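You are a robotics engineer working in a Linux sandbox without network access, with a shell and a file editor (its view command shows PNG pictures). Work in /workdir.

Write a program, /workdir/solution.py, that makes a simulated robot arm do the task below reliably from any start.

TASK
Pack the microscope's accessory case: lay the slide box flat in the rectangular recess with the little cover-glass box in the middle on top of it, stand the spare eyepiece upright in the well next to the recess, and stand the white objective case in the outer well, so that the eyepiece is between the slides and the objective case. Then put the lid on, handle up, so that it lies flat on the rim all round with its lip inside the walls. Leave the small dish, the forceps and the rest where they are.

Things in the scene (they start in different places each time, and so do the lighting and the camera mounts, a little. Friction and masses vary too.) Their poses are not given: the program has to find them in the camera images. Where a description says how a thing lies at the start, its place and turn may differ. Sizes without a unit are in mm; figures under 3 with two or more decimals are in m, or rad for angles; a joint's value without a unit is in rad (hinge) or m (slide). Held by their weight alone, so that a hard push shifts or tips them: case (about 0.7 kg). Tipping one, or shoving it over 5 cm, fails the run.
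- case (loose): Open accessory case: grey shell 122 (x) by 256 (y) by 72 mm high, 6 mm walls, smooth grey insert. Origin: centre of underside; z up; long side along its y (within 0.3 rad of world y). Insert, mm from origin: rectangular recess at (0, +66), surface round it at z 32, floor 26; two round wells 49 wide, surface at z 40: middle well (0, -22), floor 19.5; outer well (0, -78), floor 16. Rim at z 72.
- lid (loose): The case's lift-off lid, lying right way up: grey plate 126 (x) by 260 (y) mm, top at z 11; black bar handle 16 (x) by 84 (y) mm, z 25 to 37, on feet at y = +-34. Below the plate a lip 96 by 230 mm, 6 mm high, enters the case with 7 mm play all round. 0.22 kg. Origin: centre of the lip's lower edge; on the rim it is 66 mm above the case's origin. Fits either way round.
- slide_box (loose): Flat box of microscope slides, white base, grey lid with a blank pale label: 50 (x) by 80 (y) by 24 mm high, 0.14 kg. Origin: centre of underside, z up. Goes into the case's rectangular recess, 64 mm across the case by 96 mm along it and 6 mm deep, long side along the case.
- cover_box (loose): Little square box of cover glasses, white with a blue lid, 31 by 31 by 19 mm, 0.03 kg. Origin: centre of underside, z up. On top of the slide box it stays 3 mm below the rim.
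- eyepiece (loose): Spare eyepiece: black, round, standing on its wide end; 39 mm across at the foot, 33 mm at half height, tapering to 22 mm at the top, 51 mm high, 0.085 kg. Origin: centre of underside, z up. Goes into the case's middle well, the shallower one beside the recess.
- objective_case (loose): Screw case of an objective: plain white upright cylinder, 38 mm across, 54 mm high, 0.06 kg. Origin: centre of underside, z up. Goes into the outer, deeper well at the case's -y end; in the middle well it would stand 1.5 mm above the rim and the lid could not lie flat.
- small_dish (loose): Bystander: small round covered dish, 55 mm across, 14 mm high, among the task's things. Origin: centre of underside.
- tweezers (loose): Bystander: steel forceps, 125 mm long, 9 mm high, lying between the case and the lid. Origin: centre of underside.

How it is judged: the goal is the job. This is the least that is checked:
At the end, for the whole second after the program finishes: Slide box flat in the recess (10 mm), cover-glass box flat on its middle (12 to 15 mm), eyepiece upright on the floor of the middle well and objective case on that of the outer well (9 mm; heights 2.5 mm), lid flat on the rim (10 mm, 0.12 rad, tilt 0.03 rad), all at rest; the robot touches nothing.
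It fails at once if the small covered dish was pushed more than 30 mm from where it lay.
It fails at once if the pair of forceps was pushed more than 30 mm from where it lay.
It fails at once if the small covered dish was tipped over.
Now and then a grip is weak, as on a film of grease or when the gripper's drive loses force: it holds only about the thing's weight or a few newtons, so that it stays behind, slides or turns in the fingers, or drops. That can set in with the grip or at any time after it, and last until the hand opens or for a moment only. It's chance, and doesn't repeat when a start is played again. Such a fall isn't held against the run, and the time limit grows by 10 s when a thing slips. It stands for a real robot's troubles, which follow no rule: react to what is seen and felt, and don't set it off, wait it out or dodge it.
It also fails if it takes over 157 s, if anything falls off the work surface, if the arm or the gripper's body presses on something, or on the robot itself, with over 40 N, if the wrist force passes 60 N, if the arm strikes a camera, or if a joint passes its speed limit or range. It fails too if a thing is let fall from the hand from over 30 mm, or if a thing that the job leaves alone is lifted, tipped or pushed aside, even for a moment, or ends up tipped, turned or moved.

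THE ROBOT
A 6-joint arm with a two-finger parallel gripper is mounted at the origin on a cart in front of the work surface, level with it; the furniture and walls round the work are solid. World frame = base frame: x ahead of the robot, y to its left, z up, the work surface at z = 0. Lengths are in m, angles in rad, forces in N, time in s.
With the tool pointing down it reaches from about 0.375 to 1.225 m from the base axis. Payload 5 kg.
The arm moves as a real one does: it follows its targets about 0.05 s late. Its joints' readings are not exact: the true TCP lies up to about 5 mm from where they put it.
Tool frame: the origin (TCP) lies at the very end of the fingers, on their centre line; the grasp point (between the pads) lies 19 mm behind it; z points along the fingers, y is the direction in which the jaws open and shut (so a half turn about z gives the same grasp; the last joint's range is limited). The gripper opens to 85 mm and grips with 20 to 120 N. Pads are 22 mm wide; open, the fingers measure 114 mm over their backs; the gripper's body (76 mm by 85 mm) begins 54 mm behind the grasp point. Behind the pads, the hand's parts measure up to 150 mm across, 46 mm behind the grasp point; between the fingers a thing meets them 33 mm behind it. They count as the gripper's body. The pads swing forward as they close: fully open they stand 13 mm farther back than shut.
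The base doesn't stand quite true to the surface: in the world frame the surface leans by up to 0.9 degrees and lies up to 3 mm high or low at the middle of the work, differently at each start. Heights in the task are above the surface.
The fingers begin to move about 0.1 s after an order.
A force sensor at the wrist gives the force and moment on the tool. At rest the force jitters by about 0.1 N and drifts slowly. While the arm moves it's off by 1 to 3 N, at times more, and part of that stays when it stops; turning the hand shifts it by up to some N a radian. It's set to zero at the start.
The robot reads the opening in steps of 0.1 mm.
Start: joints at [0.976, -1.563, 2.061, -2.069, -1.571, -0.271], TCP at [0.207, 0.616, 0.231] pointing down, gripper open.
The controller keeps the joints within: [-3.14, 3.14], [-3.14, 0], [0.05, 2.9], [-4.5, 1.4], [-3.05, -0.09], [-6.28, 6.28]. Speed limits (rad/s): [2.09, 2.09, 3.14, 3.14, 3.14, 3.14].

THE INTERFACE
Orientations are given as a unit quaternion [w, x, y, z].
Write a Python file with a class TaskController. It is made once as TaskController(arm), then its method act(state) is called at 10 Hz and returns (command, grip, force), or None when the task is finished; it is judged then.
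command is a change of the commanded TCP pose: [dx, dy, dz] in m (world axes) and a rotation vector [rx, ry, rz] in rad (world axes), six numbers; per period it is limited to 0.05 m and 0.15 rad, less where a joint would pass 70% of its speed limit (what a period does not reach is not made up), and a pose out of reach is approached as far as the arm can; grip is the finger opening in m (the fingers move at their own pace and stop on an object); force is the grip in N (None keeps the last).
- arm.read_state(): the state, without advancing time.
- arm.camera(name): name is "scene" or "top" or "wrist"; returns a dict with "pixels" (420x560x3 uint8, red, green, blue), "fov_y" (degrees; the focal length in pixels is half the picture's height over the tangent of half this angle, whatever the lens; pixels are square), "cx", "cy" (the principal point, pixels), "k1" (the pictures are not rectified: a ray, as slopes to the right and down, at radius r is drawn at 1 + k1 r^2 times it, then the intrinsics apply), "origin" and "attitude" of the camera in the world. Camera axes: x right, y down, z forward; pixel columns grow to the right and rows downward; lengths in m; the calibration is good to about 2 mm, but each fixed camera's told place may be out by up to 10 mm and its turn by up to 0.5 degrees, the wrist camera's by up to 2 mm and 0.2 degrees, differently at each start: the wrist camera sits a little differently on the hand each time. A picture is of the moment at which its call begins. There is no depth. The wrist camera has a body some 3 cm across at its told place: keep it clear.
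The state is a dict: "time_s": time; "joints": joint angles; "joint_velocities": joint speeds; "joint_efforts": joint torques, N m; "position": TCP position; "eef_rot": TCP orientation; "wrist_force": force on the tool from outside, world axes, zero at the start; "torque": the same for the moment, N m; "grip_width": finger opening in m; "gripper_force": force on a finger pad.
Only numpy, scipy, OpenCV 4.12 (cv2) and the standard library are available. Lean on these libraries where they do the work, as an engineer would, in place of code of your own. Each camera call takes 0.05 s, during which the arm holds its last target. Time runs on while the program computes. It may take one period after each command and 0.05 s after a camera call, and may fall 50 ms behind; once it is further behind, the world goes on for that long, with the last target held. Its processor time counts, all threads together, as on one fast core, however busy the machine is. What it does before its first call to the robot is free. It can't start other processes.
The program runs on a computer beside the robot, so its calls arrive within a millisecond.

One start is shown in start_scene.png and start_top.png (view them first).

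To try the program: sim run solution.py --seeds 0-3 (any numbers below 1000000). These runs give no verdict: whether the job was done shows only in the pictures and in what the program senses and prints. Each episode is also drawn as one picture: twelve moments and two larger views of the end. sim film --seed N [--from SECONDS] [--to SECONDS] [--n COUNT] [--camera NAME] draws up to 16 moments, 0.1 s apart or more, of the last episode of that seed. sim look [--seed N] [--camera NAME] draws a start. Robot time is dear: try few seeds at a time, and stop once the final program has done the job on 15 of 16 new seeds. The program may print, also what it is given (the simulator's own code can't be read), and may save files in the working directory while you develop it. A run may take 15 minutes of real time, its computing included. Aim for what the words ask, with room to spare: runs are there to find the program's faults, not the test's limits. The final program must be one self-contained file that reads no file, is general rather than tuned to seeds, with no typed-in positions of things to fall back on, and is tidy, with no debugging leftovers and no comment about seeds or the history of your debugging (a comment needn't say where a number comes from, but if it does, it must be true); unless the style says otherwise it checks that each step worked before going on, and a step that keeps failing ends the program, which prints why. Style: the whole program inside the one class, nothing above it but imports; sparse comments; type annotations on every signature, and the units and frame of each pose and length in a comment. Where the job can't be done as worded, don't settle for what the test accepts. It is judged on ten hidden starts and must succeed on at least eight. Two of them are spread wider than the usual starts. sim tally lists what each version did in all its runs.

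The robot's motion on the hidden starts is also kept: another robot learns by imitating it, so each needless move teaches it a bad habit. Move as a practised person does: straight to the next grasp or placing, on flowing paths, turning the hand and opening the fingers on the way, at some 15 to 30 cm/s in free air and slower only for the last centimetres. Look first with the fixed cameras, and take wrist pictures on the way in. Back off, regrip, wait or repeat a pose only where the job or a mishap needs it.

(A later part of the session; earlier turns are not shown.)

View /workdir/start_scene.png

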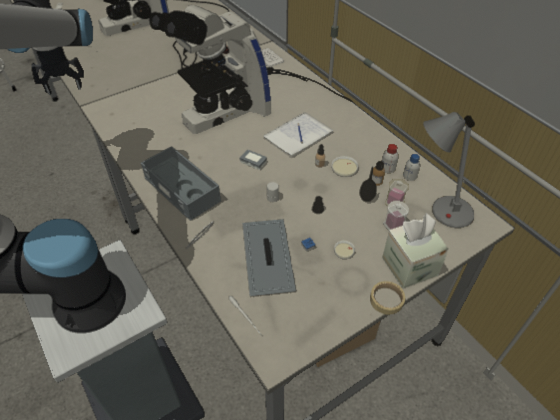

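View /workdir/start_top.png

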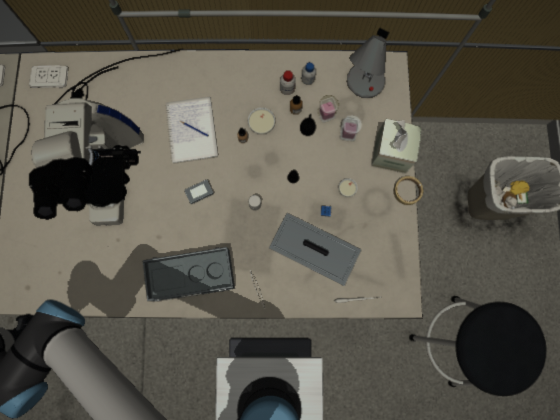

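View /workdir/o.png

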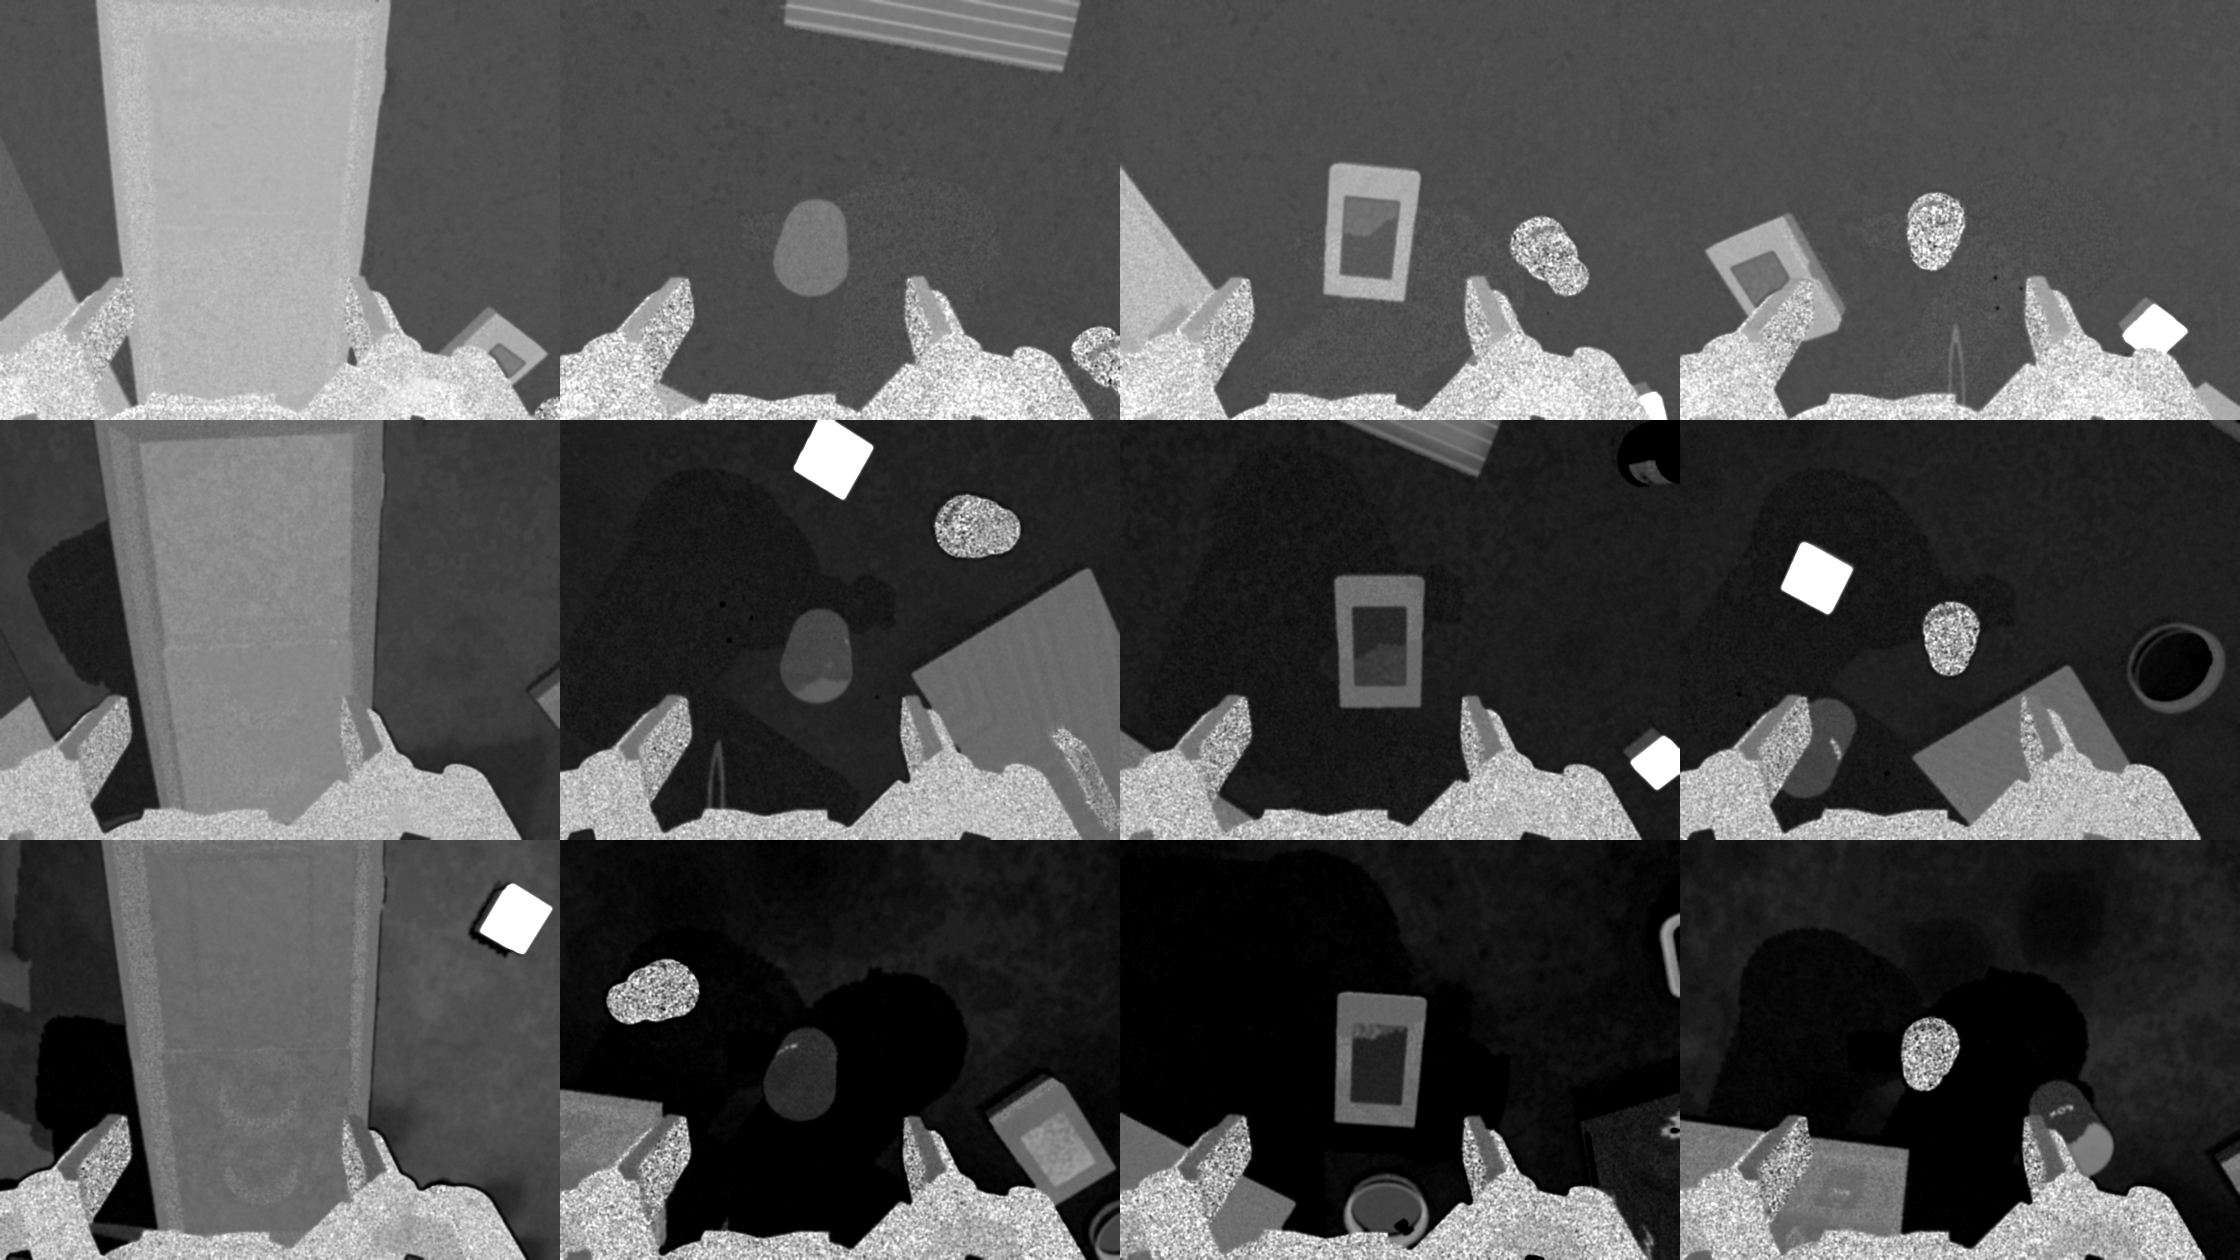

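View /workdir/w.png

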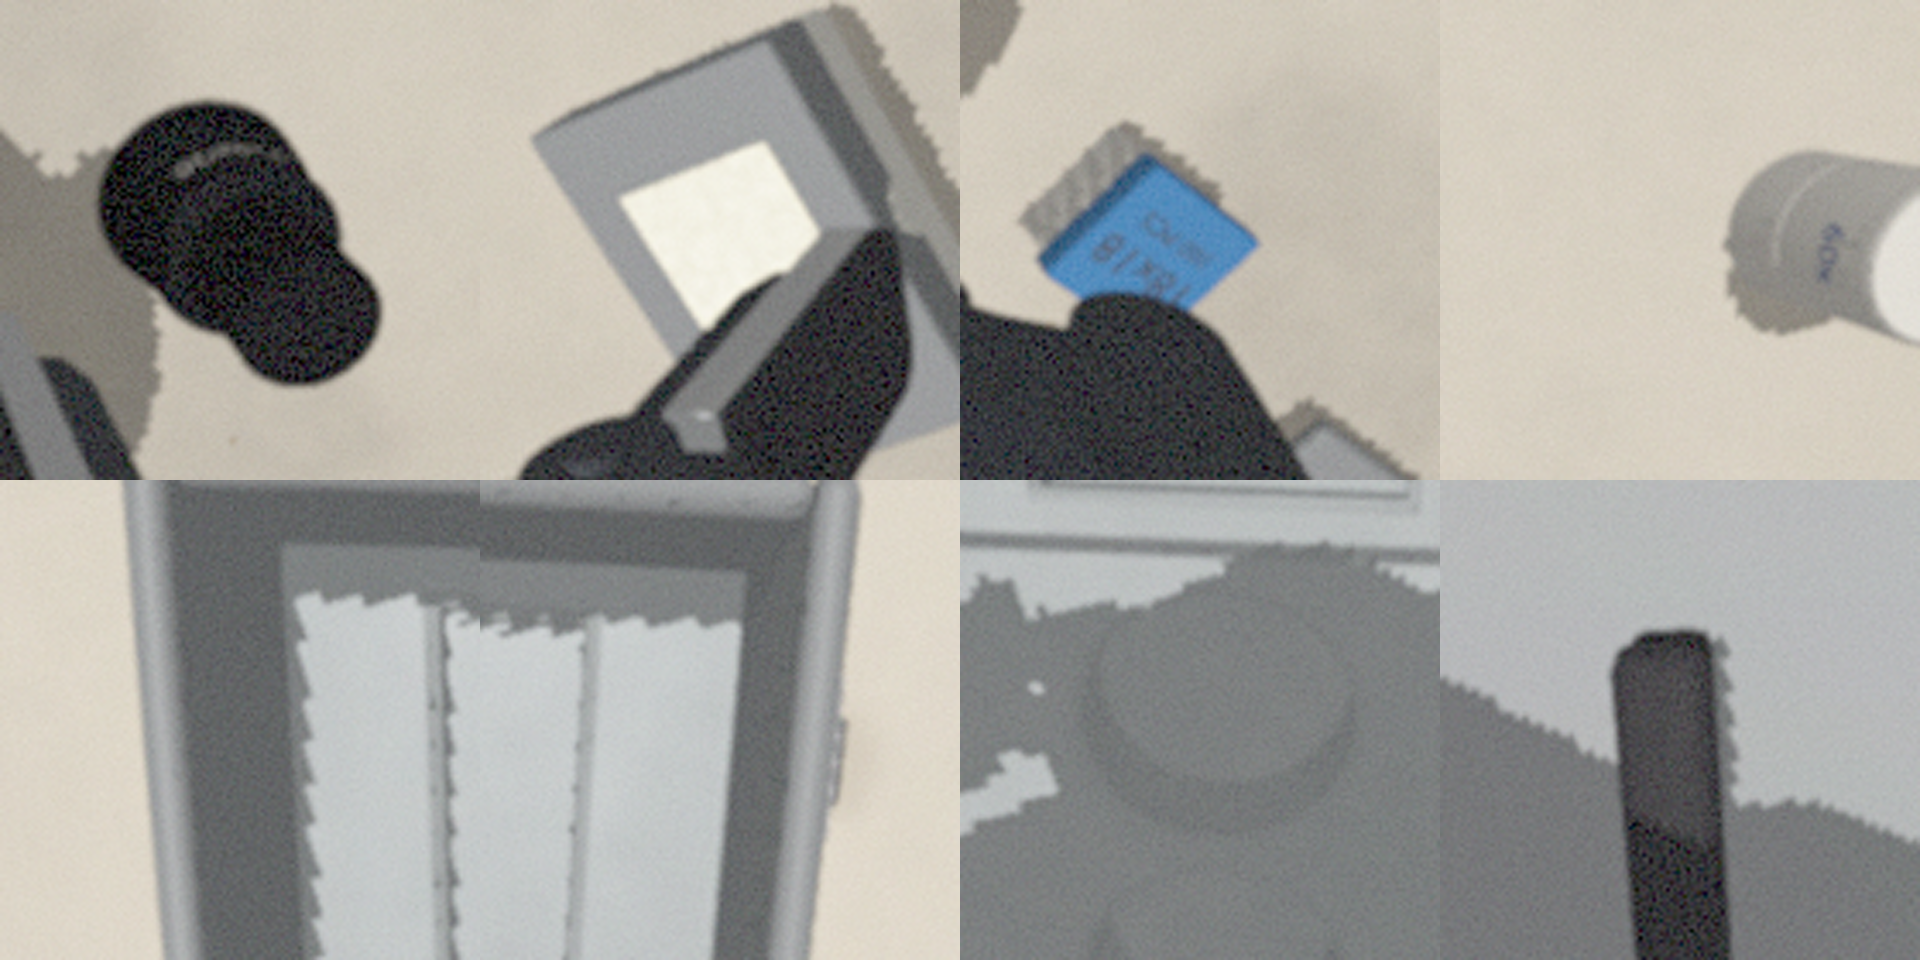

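```bash
cd /workdir; sim run cap.py --seeds 12-39 > log; grep -E "^seed [0-9]+:|ID" log | paste - - | awk '{print "mv data/u"$NF".pkl data/s"($2+0)".pkl"}' | sh
python3 - <<'E'
from u import *
import coarse
ims=[]
def rect(p,w,l):
    c,s=np.cos(p[3]),np.sin(p[3]);return (np.array([[-w,-l],[w,-l],[w,l],[-w,l]])/2@np.array([[c,s],[-s,c]])+p[:2]*1000).astype(np.float32)
for i in range(40):
    c=load(i)['top'];o=coarse.detect(c,i>=12)
    print('\n',i,'case',o['case'][[0,1,3]].round(2),'lid',o['lid'][:2].round(2),{k:(*o[k][:2].round(2).tolist(),int(-cv2.pointPolygonTest(rect(o['case'],122,256),tuple(o[k][:2]*1000),True)),int(-cv2.pointPolygonTest(rect(o['lid'],126,260),tuple(o[k][:2]*1000),True))) for k in ('slide','cover','eye','obj')})
    im=c['pixels'][:,:,::-1].copy()
    for k,p in o.items():
        z=coarse.T[k][0];u=proj(c,np.array([[p[0],p[1],z],[p[0]-.04*np.sin(p[3]),p[1]+.04*np.cos(p[3]),z]])).astype(int)
        cv2.putText(im,k[0],u[0],0,.4,(0,255,0))
    im=im[130:330,90:450].copy();cv2.putText(im,str(i),(3,190),0,.6,(0,0,255));ims.append(im)
ims=ims[10:]
cv2.imwrite('o.png',np.vstack([np.hstack(ims[i:i+5]) for i in range(0,30,5)]))
d=load(3)
def ray(c,u):
    f=210/np.tan(np.radians(c['fov_y'])/2);s=(np.array(u)-[c['cx'],c['cy']])/f;s=s/(1+c['k1']*s@s);v=R(c['attitude'])@[*s,1];return v/np.linalg.norm(v)
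for n,a,b in [('tube',(297,580),(1093,125)),('tube2',(185,615),(1037,97)),('base',(480,645),(1165,510)),('stage',(490,570),(1205,400)),('stage2',(560,370),(1380,368))]:
    A=ray(d['top'],(a[0]/4,a[1]/4+60));B=ray(d['scene'],((b[0]-800)/4+120,b[1]/4))
    t=np.linalg.lstsq(np.c_[A,-B],d['scene']['origin']-d['top']['origin'])[0];print(n,d['top']['origin']+A*t[0],d['scene']['origin']+B*t[1])
E
```

View /workdir/o.png

```text

 0 case [ 0.42  0.29 -0.25] lid [ 0.46 -0.28] {'slide': (0.56, 0.13, 112, 288), 'cover': (0.59, -0.12, 302, 74), 'eye': (0.62, 0.05, 202, 235), 'obj': (0.66, 0.27, 173, 456)}

 1 case [ 0.44 -0.19  0.25] lid [0.38 0.18] {'slide': (0.65, -0.07, 168, 298), 'cover': (0.57, -0.17, 72, 291), 'eye': (0.55, 0.24, 307, 57), 'obj': (0.64, 0.02, 185, 242)}

 2 case [ 0.5   0.18 -0.25] lid [ 0.48 -0.11] {'slide': (0.65, 0.17, 80, 191), 'cover': (0.68, 0.06, 142, 128), 'eye': (0.67, -0.15, 234, 53), 'obj': (0.59, -0.26, 307, 115)}

 3 case [ 0.48 -0.31  0.05] lid [0.45 0.25] {'slide': (0.63, 0.05, 241, 161), 'cover': (0.61, 0.25, 436, 89), 'eye': (0.68, -0.05, 191, 257), 'obj': (0.6, -0.25, 61, 379)}

 4 case [ 0.46  0.19 -0.25] lid [ 0.5  -0.29] {'slide': (0.59, 0.16, 70, 325), 'cover': (0.65, 0.25, 112, 429), 'eye': (0.56, -0.09, 155, 73), 'obj': (0.63, -0.14, 234, 55)}

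 5 case [ 0.43 -0.25 -0.15] lid [0.51 0.26] {'slide': (0.68, 0.07, 263, 128), 'cover': (0.68, -0.21, 172, 397), 'eye': (0.59, -0.37, 109, 551), 'obj': (0.59, 0.14, 287, 50)}

 6 case [ 0.43  0.24 -0.05] lid [ 0.51 -0.29] {'slide': (0.71, -0.1, 301, 178), 'cover': (0.61, -0.1, 245, 92), 'eye': (0.62, 0.07, 138, 233), 'obj': (0.65, -0.28, 425, 82)}

 7 case [ 0.48 -0.25 -0.15] lid [0.44 0.11] {'slide': (0.65, -0.17, 99, 287), 'cover': (0.56, -0.07, 59, 152), 'eye': (0.57, 0.27, 393, 62), 'obj': (0.69, -0.05, 150, 197)}

 8 case [0.52 0.15 0.15] lid [ 0.43 -0.2 ] {'slide': (0.65, -0.22, 260, 120), 'cover': (0.66, 0.26, 94, 395), 'eye': (0.68, 0.04, 76, 268), 'obj': (0.67, -0.05, 109, 214)}

 9 case [ 0.5  -0.18  0.15] lid [0.47 0.15] {'slide': (0.62, 0.23, 288, 102), 'cover': (0.69, -0.22, 126, 294), 'eye': (0.61, -0.15, 53, 202), 'obj': (0.7, -0.14, 144, 229)}

 10 case [ 0.44  0.27 -0.25] lid [ 0.55 -0.26] {'slide': (0.67, 0.17, 180, 307), 'cover': (0.69, -0.04, 274, 130), 'eye': (0.67, -0.12, 321, 56), 'obj': (0.59, -0.07, 226, 57)}

 11 case [ 0.43  0.23 -0.25] lid [ 0.53 -0.27] {'slide': (0.53, 0.07, 75, 272), 'cover': (0.65, -0.12, 281, 67), 'eye': (0.69, 0.07, 223, 262), 'obj': (0.6, -0.04, 192, 150)}
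 lid 1.83/1.06 case 0.75/0.51 slide 1.37/0.65 cover 0.86/0.00 eye 0.88/0.44 obj 0.86/0.47
 12 case [ 0.47 -0.23 -0.15] lid [0.47 0.11] {'slide': (0.67, 0.07, 225, 122), 'cover': (0.59, -0.37, 80, 364), 'eye': (0.64, 0.27, 397, 139), 'obj': (0.63, -0.23, 101, 242)}
 lid 1.53/0.94 case 0.83/0.56 slide 1.15/0.60 cover 0.85/0.00 eye 0.86/0.02 obj 0.84/0.47
 13 case [ 0.48 -0.09 -0.15] lid [0.4 0.3] {'slide': (0.67, 0.13, 151, 263), 'cover': (0.56, -0.3, 85, 500), 'eye': (0.68, -0.05, 134, 376), 'obj': (0.61, -0.2, 88, 435)}
 lid 1.79/1.08 case 0.75/0.57 slide 1.36/0.57 cover 0.86/0.00 eye 0.92/0.18 obj 0.86/0.50
 14 case [ 0.44 -0.22  0.25] lid [0.58 0.12] {'slide': (0.64, -0.14, 149, 203), 'cover': (0.62, -0.24, 114, 292), 'eye': (0.56, -0.2, 63, 235), 'obj': (0.63, -0.04, 167, 96)}
 lid 1.53/0.92 case 0.74/0.63 slide 1.13/0.58 cover 0.86/0.00 eye 0.87/0.37 obj 0.87/0.44
 15 case [ 0.47  0.32 -0.25] lid [ 0.43 -0.17] {'slide': (0.65, -0.25, 457, 153), 'cover': (0.55, -0.21, 390, 60), 'eye': (0.69, 0.06, 230, 224), 'obj': (0.62, 0.13, 131, 207)}
 lid 1.92/1.09 case 0.73/0.49 slide 1.28/0.68 cover 0.87/0.00 eye 0.89/0.44 obj 0.86/0.51
 16 case [ 0.48 -0.19 -0.05] lid [0.51 0.09] {'slide': (0.54, 0.26, 324, 107), 'cover': (0.71, 0.0, 172, 80), 'eye': (0.67, -0.24, 127, 237), 'obj': (0.6, -0.18, 58, 176)}
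 lid 1.67/0.96 case 0.70/0.54 slide 1.32/0.77 cover 0.86/0.00 eye 0.88/0.17 obj 0.87/0.45
 17 case [ 0.47  0.26 -0.05] lid [ 0.41 -0.16] {'slide': (0.57, -0.31, 444, 85), 'cover': (0.56, -0.2, 336, 83), 'eye': (0.63, 0.05, 140, 198), 'obj': (0.68, -0.13, 308, 211)}
 lid 1.95/1.15 case 0.82/0.53 slide 1.21/0.60 cover 0.86/0.00 eye 0.92/0.11 obj 0.87/0.42
 18 case [ 0.47 -0.18 -0.25] lid [0.49 0.29] {'slide': (0.71, 0.09, 223, 233), 'cover': (0.63, -0.07, 71, 288), 'eye': (0.61, 0.03, 113, 204), 'obj': (0.57, -0.34, 82, 504)}
 lid 1.64/0.97 case 0.77/0.50 slide 1.35/0.67 cover 0.85/0.00 eye 0.89/0.23 obj 0.86/0.45
 19 case [ 0.53 -0.21 -0.25] lid [0.37 0.23] {'slide': (0.54, 0.07, 152, 130), 'cover': (0.6, 0.15, 238, 174), 'eye': (0.7, 0.01, 141, 293), 'obj': (0.66, -0.24, 74, 415)}
 lid 1.52/0.86 case 0.71/0.58 slide 1.52/0.66 cover 0.85/0.00 eye 0.90/0.21 obj 0.84/0.42
 20 case [ 0.42 -0.29  0.05] lid [0.44 0.07] {'slide': (0.68, -0.16, 203, 216), 'cover': (0.6, -0.27, 122, 306), 'eye': (0.63, 0.24, 432, 112), 'obj': (0.56, -0.15, 90, 180)}
 lid 1.52/0.93 case 0.83/0.63 slide 1.38/0.58 cover 0.85/0.00 eye 0.89/0.50 obj 0.87/0.41
 21 case [ 0.47  0.22 -0.25] lid [ 0.45 -0.09] {'slide': (0.63, 0.15, 113, 194), 'cover': (0.63, -0.21, 326, 73), 'eye': (0.57, -0.27, 357, 74), 'obj': (0.72, -0.09, 281, 183)}
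 lid 1.76/0.90 case 0.81/0.57 slide 1.27/0.71 cover 0.88/0.00 eye 0.89/0.38 obj 0.86/0.47
 22 case [ 0.42 -0.18  0.05] lid [0.43 0.22] {'slide': (0.58, -0.21, 93, 363), 'cover': (0.65, -0.02, 169, 194), 'eye': (0.61, 0.21, 289, 53), 'obj': (0.66, 0.07, 219, 131)}
 lid 1.70/0.96 case 0.79/0.61 slide 1.21/0.68 cover 0.85/0.00 eye 0.89/0.14 obj 0.83/0.41
 23 case [ 0.49  0.26 -0.25] lid [ 0.44 -0.14] {'slide': (0.65, 0.05, 148, 223), 'cover': (0.54, -0.35, 464, 87), 'eye': (0.63, 0.15, 97, 287), 'obj': (0.69, -0.13, 299, 114)}
 lid 2.00/1.16 case 0.82/0.59 slide 1.08/0.84 cover 0.88/0.00 eye 0.90/0.56 obj 0.86/0.55
 24 case [ 0.42 -0.25  0.05] lid [0.5  0.13] {'slide': (0.6, -0.04, 144, 127), 'cover': (0.59, -0.3, 98, 373), 'eye': (0.6, -0.13, 124, 212), 'obj': (0.69, 0.08, 289, 56)}
 lid 1.49/0.93 case 0.79/0.56 slide 0.93/0.71 cover 0.86/0.00 eye 0.86/0.09 obj 0.84/0.49
 25 case [ 0.52  0.24 -0.05] lid [ 0.5  -0.27] {'slide': (0.69, -0.0, 168, 208), 'cover': (0.59, -0.05, 164, 99), 'eye': (0.62, 0.07, 61, 218), 'obj': (0.59, -0.16, 271, 47)}
 lid 1.54/0.90 case 0.74/0.51 slide 1.41/0.73 cover 0.86/0.00 eye 0.90/0.11 obj 0.86/0.45
 26 case [0.5  0.24 0.15] lid [ 0.48 -0.14] {'slide': (0.7, -0.07, 226, 78), 'cover': (0.57, -0.34, 456, 127), 'eye': (0.6, -0.0, 125, 86), 'obj': (0.71, 0.05, 146, 169)}
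 lid 1.82/1.07 case 0.71/0.48 slide 1.21/0.67 cover 0.87/0.00 eye 0.90/0.36 obj 0.86/0.40
 27 case [ 0.47 -0.17 -0.15] lid [0.47 0.27] {'slide': (0.58, -0.36, 87, 573), 'cover': (0.68, 0.03, 152, 219), 'eye': (0.68, 0.16, 243, 104), 'obj': (0.59, -0.15, 55, 376)}
 lid 1.98/1.11 case 0.83/0.62 slide 1.26/0.68 cover 0.86/0.00 eye 0.91/0.34 obj 0.88/0.55
 28 case [ 0.39  0.2  -0.25] lid [ 0.42 -0.12] {'slide': (0.65, -0.25, 380, 118), 'cover': (0.59, -0.04, 194, 110), 'eye': (0.65, 0.04, 224, 210), 'obj': (0.61, 0.15, 162, 263)}
 lid 1.91/1.09 case 0.89/0.62 slide 1.14/0.64 cover 0.86/0.00 eye 0.89/0.15 obj 0.87/0.50
 29 case [ 0.41  0.23 -0.15] lid [ 0.49 -0.28] {'slide': (0.66, 0.12, 206, 295), 'cover': (0.54, 0.12, 86, 259), 'eye': (0.62, -0.09, 250, 107), 'obj': (0.67, -0.16, 338, 136)}
 lid 1.65/0.92 case 0.84/0.61 slide 1.36/0.73 cover 0.86/0.00 eye 0.90/0.29 obj 0.87/0.42
 30 case [0.39 0.28 0.05] lid [ 0.47 -0.1 ] {'slide': (0.61, -0.24, 425, 141), 'cover': (0.68, 0.17, 224, 215), 'eye': (0.68, 0.03, 254, 106), 'obj': (0.6, -0.33, 506, 186)}
 lid 1.82/1.03 case 0.66/0.43 slide 1.27/0.72 cover 0.86/0.00 eye 0.88/0.45 obj 0.86/0.46
 31 case [ 0.49 -0.2  -0.05] lid [0.4 0.2] {'slide': (0.56, 0.16, 234, 97), 'cover': (0.58, 0.26, 340, 81), 'eye': (0.61, -0.29, 57, 397), 'obj': (0.68, 0.04, 167, 259)}
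 lid 1.87/1.08 case 0.78/0.54 slide 1.25/0.67 cover 0.88/0.00 eye 0.90/0.54 obj 0.88/0.47
 32 case [ 0.45 -0.18 -0.15] lid [0.56 0.2 ] {'slide': (0.67, 0.0, 156, 158), 'cover': (0.59, 0.08, 155, 54), 'eye': (0.55, -0.33, 61, 425), 'obj': (0.63, -0.11, 109, 248)}
 lid 1.61/1.01 case 0.70/0.56 slide 1.37/0.65 cover 0.88/0.00 eye 0.90/0.41 obj 0.84/0.43
 33 case [ 0.43 -0.32 -0.15] lid [0.56 0.23] {'slide': (0.65, -0.23, 148, 335), 'cover': (0.63, -0.02, 215, 120), 'eye': (0.59, -0.1, 130, 198), 'obj': (0.65, 0.05, 286, 70)}
 lid 1.50/0.89 case 0.75/0.55 slide 1.25/0.57 cover 0.86/0.00 eye 0.83/0.22 obj 0.85/0.46
 34 case [0.45 0.3  0.05] lid [ 0.48 -0.11] {'slide': (0.66, -0.18, 384, 127), 'cover': (0.61, -0.09, 285, 56), 'eye': (0.58, 0.16, 65, 157), 'obj': (0.66, 0.1, 161, 138)}
 lid 1.62/0.97 case 0.80/0.60 slide 1.23/0.61 cover 0.85/0.00 eye 0.86/0.08 obj 0.86/0.42
 35 case [ 0.53 -0.25  0.25] lid [0.43 0.1 ] {'slide': (0.65, -0.16, 74, 196), 'cover': (0.64, -0.04, 107, 119), 'eye': (0.57, 0.17, 278, 90), 'obj': (0.61, 0.01, 133, 85)}
 lid 1.64/0.92 case 0.78/0.51 slide 1.26/0.62 cover 0.88/0.00 eye 0.89/0.22 obj 0.86/0.46
 36 case [ 0.51  0.14 -0.05] lid [ 0.48 -0.3 ] {'slide': (0.66, -0.24, 261, 78), 'cover': (0.61, 0.02, 46, 217), 'eye': (0.7, -0.05, 144, 190), 'obj': (0.56, -0.06, 64, 123)}
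 lid 1.84/1.04 case 0.74/0.57 slide 1.37/0.65 cover 0.86/0.00 eye 0.89/0.42 obj 0.87/0.41
 37 case [ 0.5  -0.28  0.15] lid [0.42 0.29] {'slide': (0.65, 0.03, 206, 242), 'cover': (0.55, -0.01, 131, 254), 'eye': (0.68, -0.07, 149, 348), 'obj': (0.64, -0.25, 82, 510)}
 lid 1.64/0.95 case 0.79/0.55 slide 1.37/0.65 cover 0.86/0.00 eye 0.89/0.30 obj 0.88/0.41
 38 case [0.45 0.16 0.05] lid [ 0.54 -0.14] {'slide': (0.67, 0.14, 156, 180), 'cover': (0.59, 0.27, 82, 318), 'eye': (0.58, -0.34, 374, 138), 'obj': (0.71, -0.06, 205, 53)}
 lid 1.76/0.97 case 0.76/0.53 slide 1.37/0.54 cover 0.86/0.00 eye 0.90/0.16 obj 0.88/0.42
 39 case [ 0.44 -0.28 -0.15] lid [0.44 0.26] {'slide': (0.68, 0.23, 420, 95), 'cover': (0.58, 0.01, 187, 195), 'eye': (0.71, -0.09, 202, 321), 'obj': (0.63, -0.04, 168, 253)}
tube [0.523  0.4383 0.4285] [0.5173 0.4403 0.4281]
tube2 [0.5037 0.505  0.4263] [0.4996 0.5064 0.4261]
base [0.5528 0.4542 0.0515] [0.5554 0.4533 0.0517]
stage [0.5812 0.4042 0.188 ] [0.5792 0.4049 0.1878]
stage2 [0.722  0.3557 0.2044] [0.7195 0.3568 0.2039]
```

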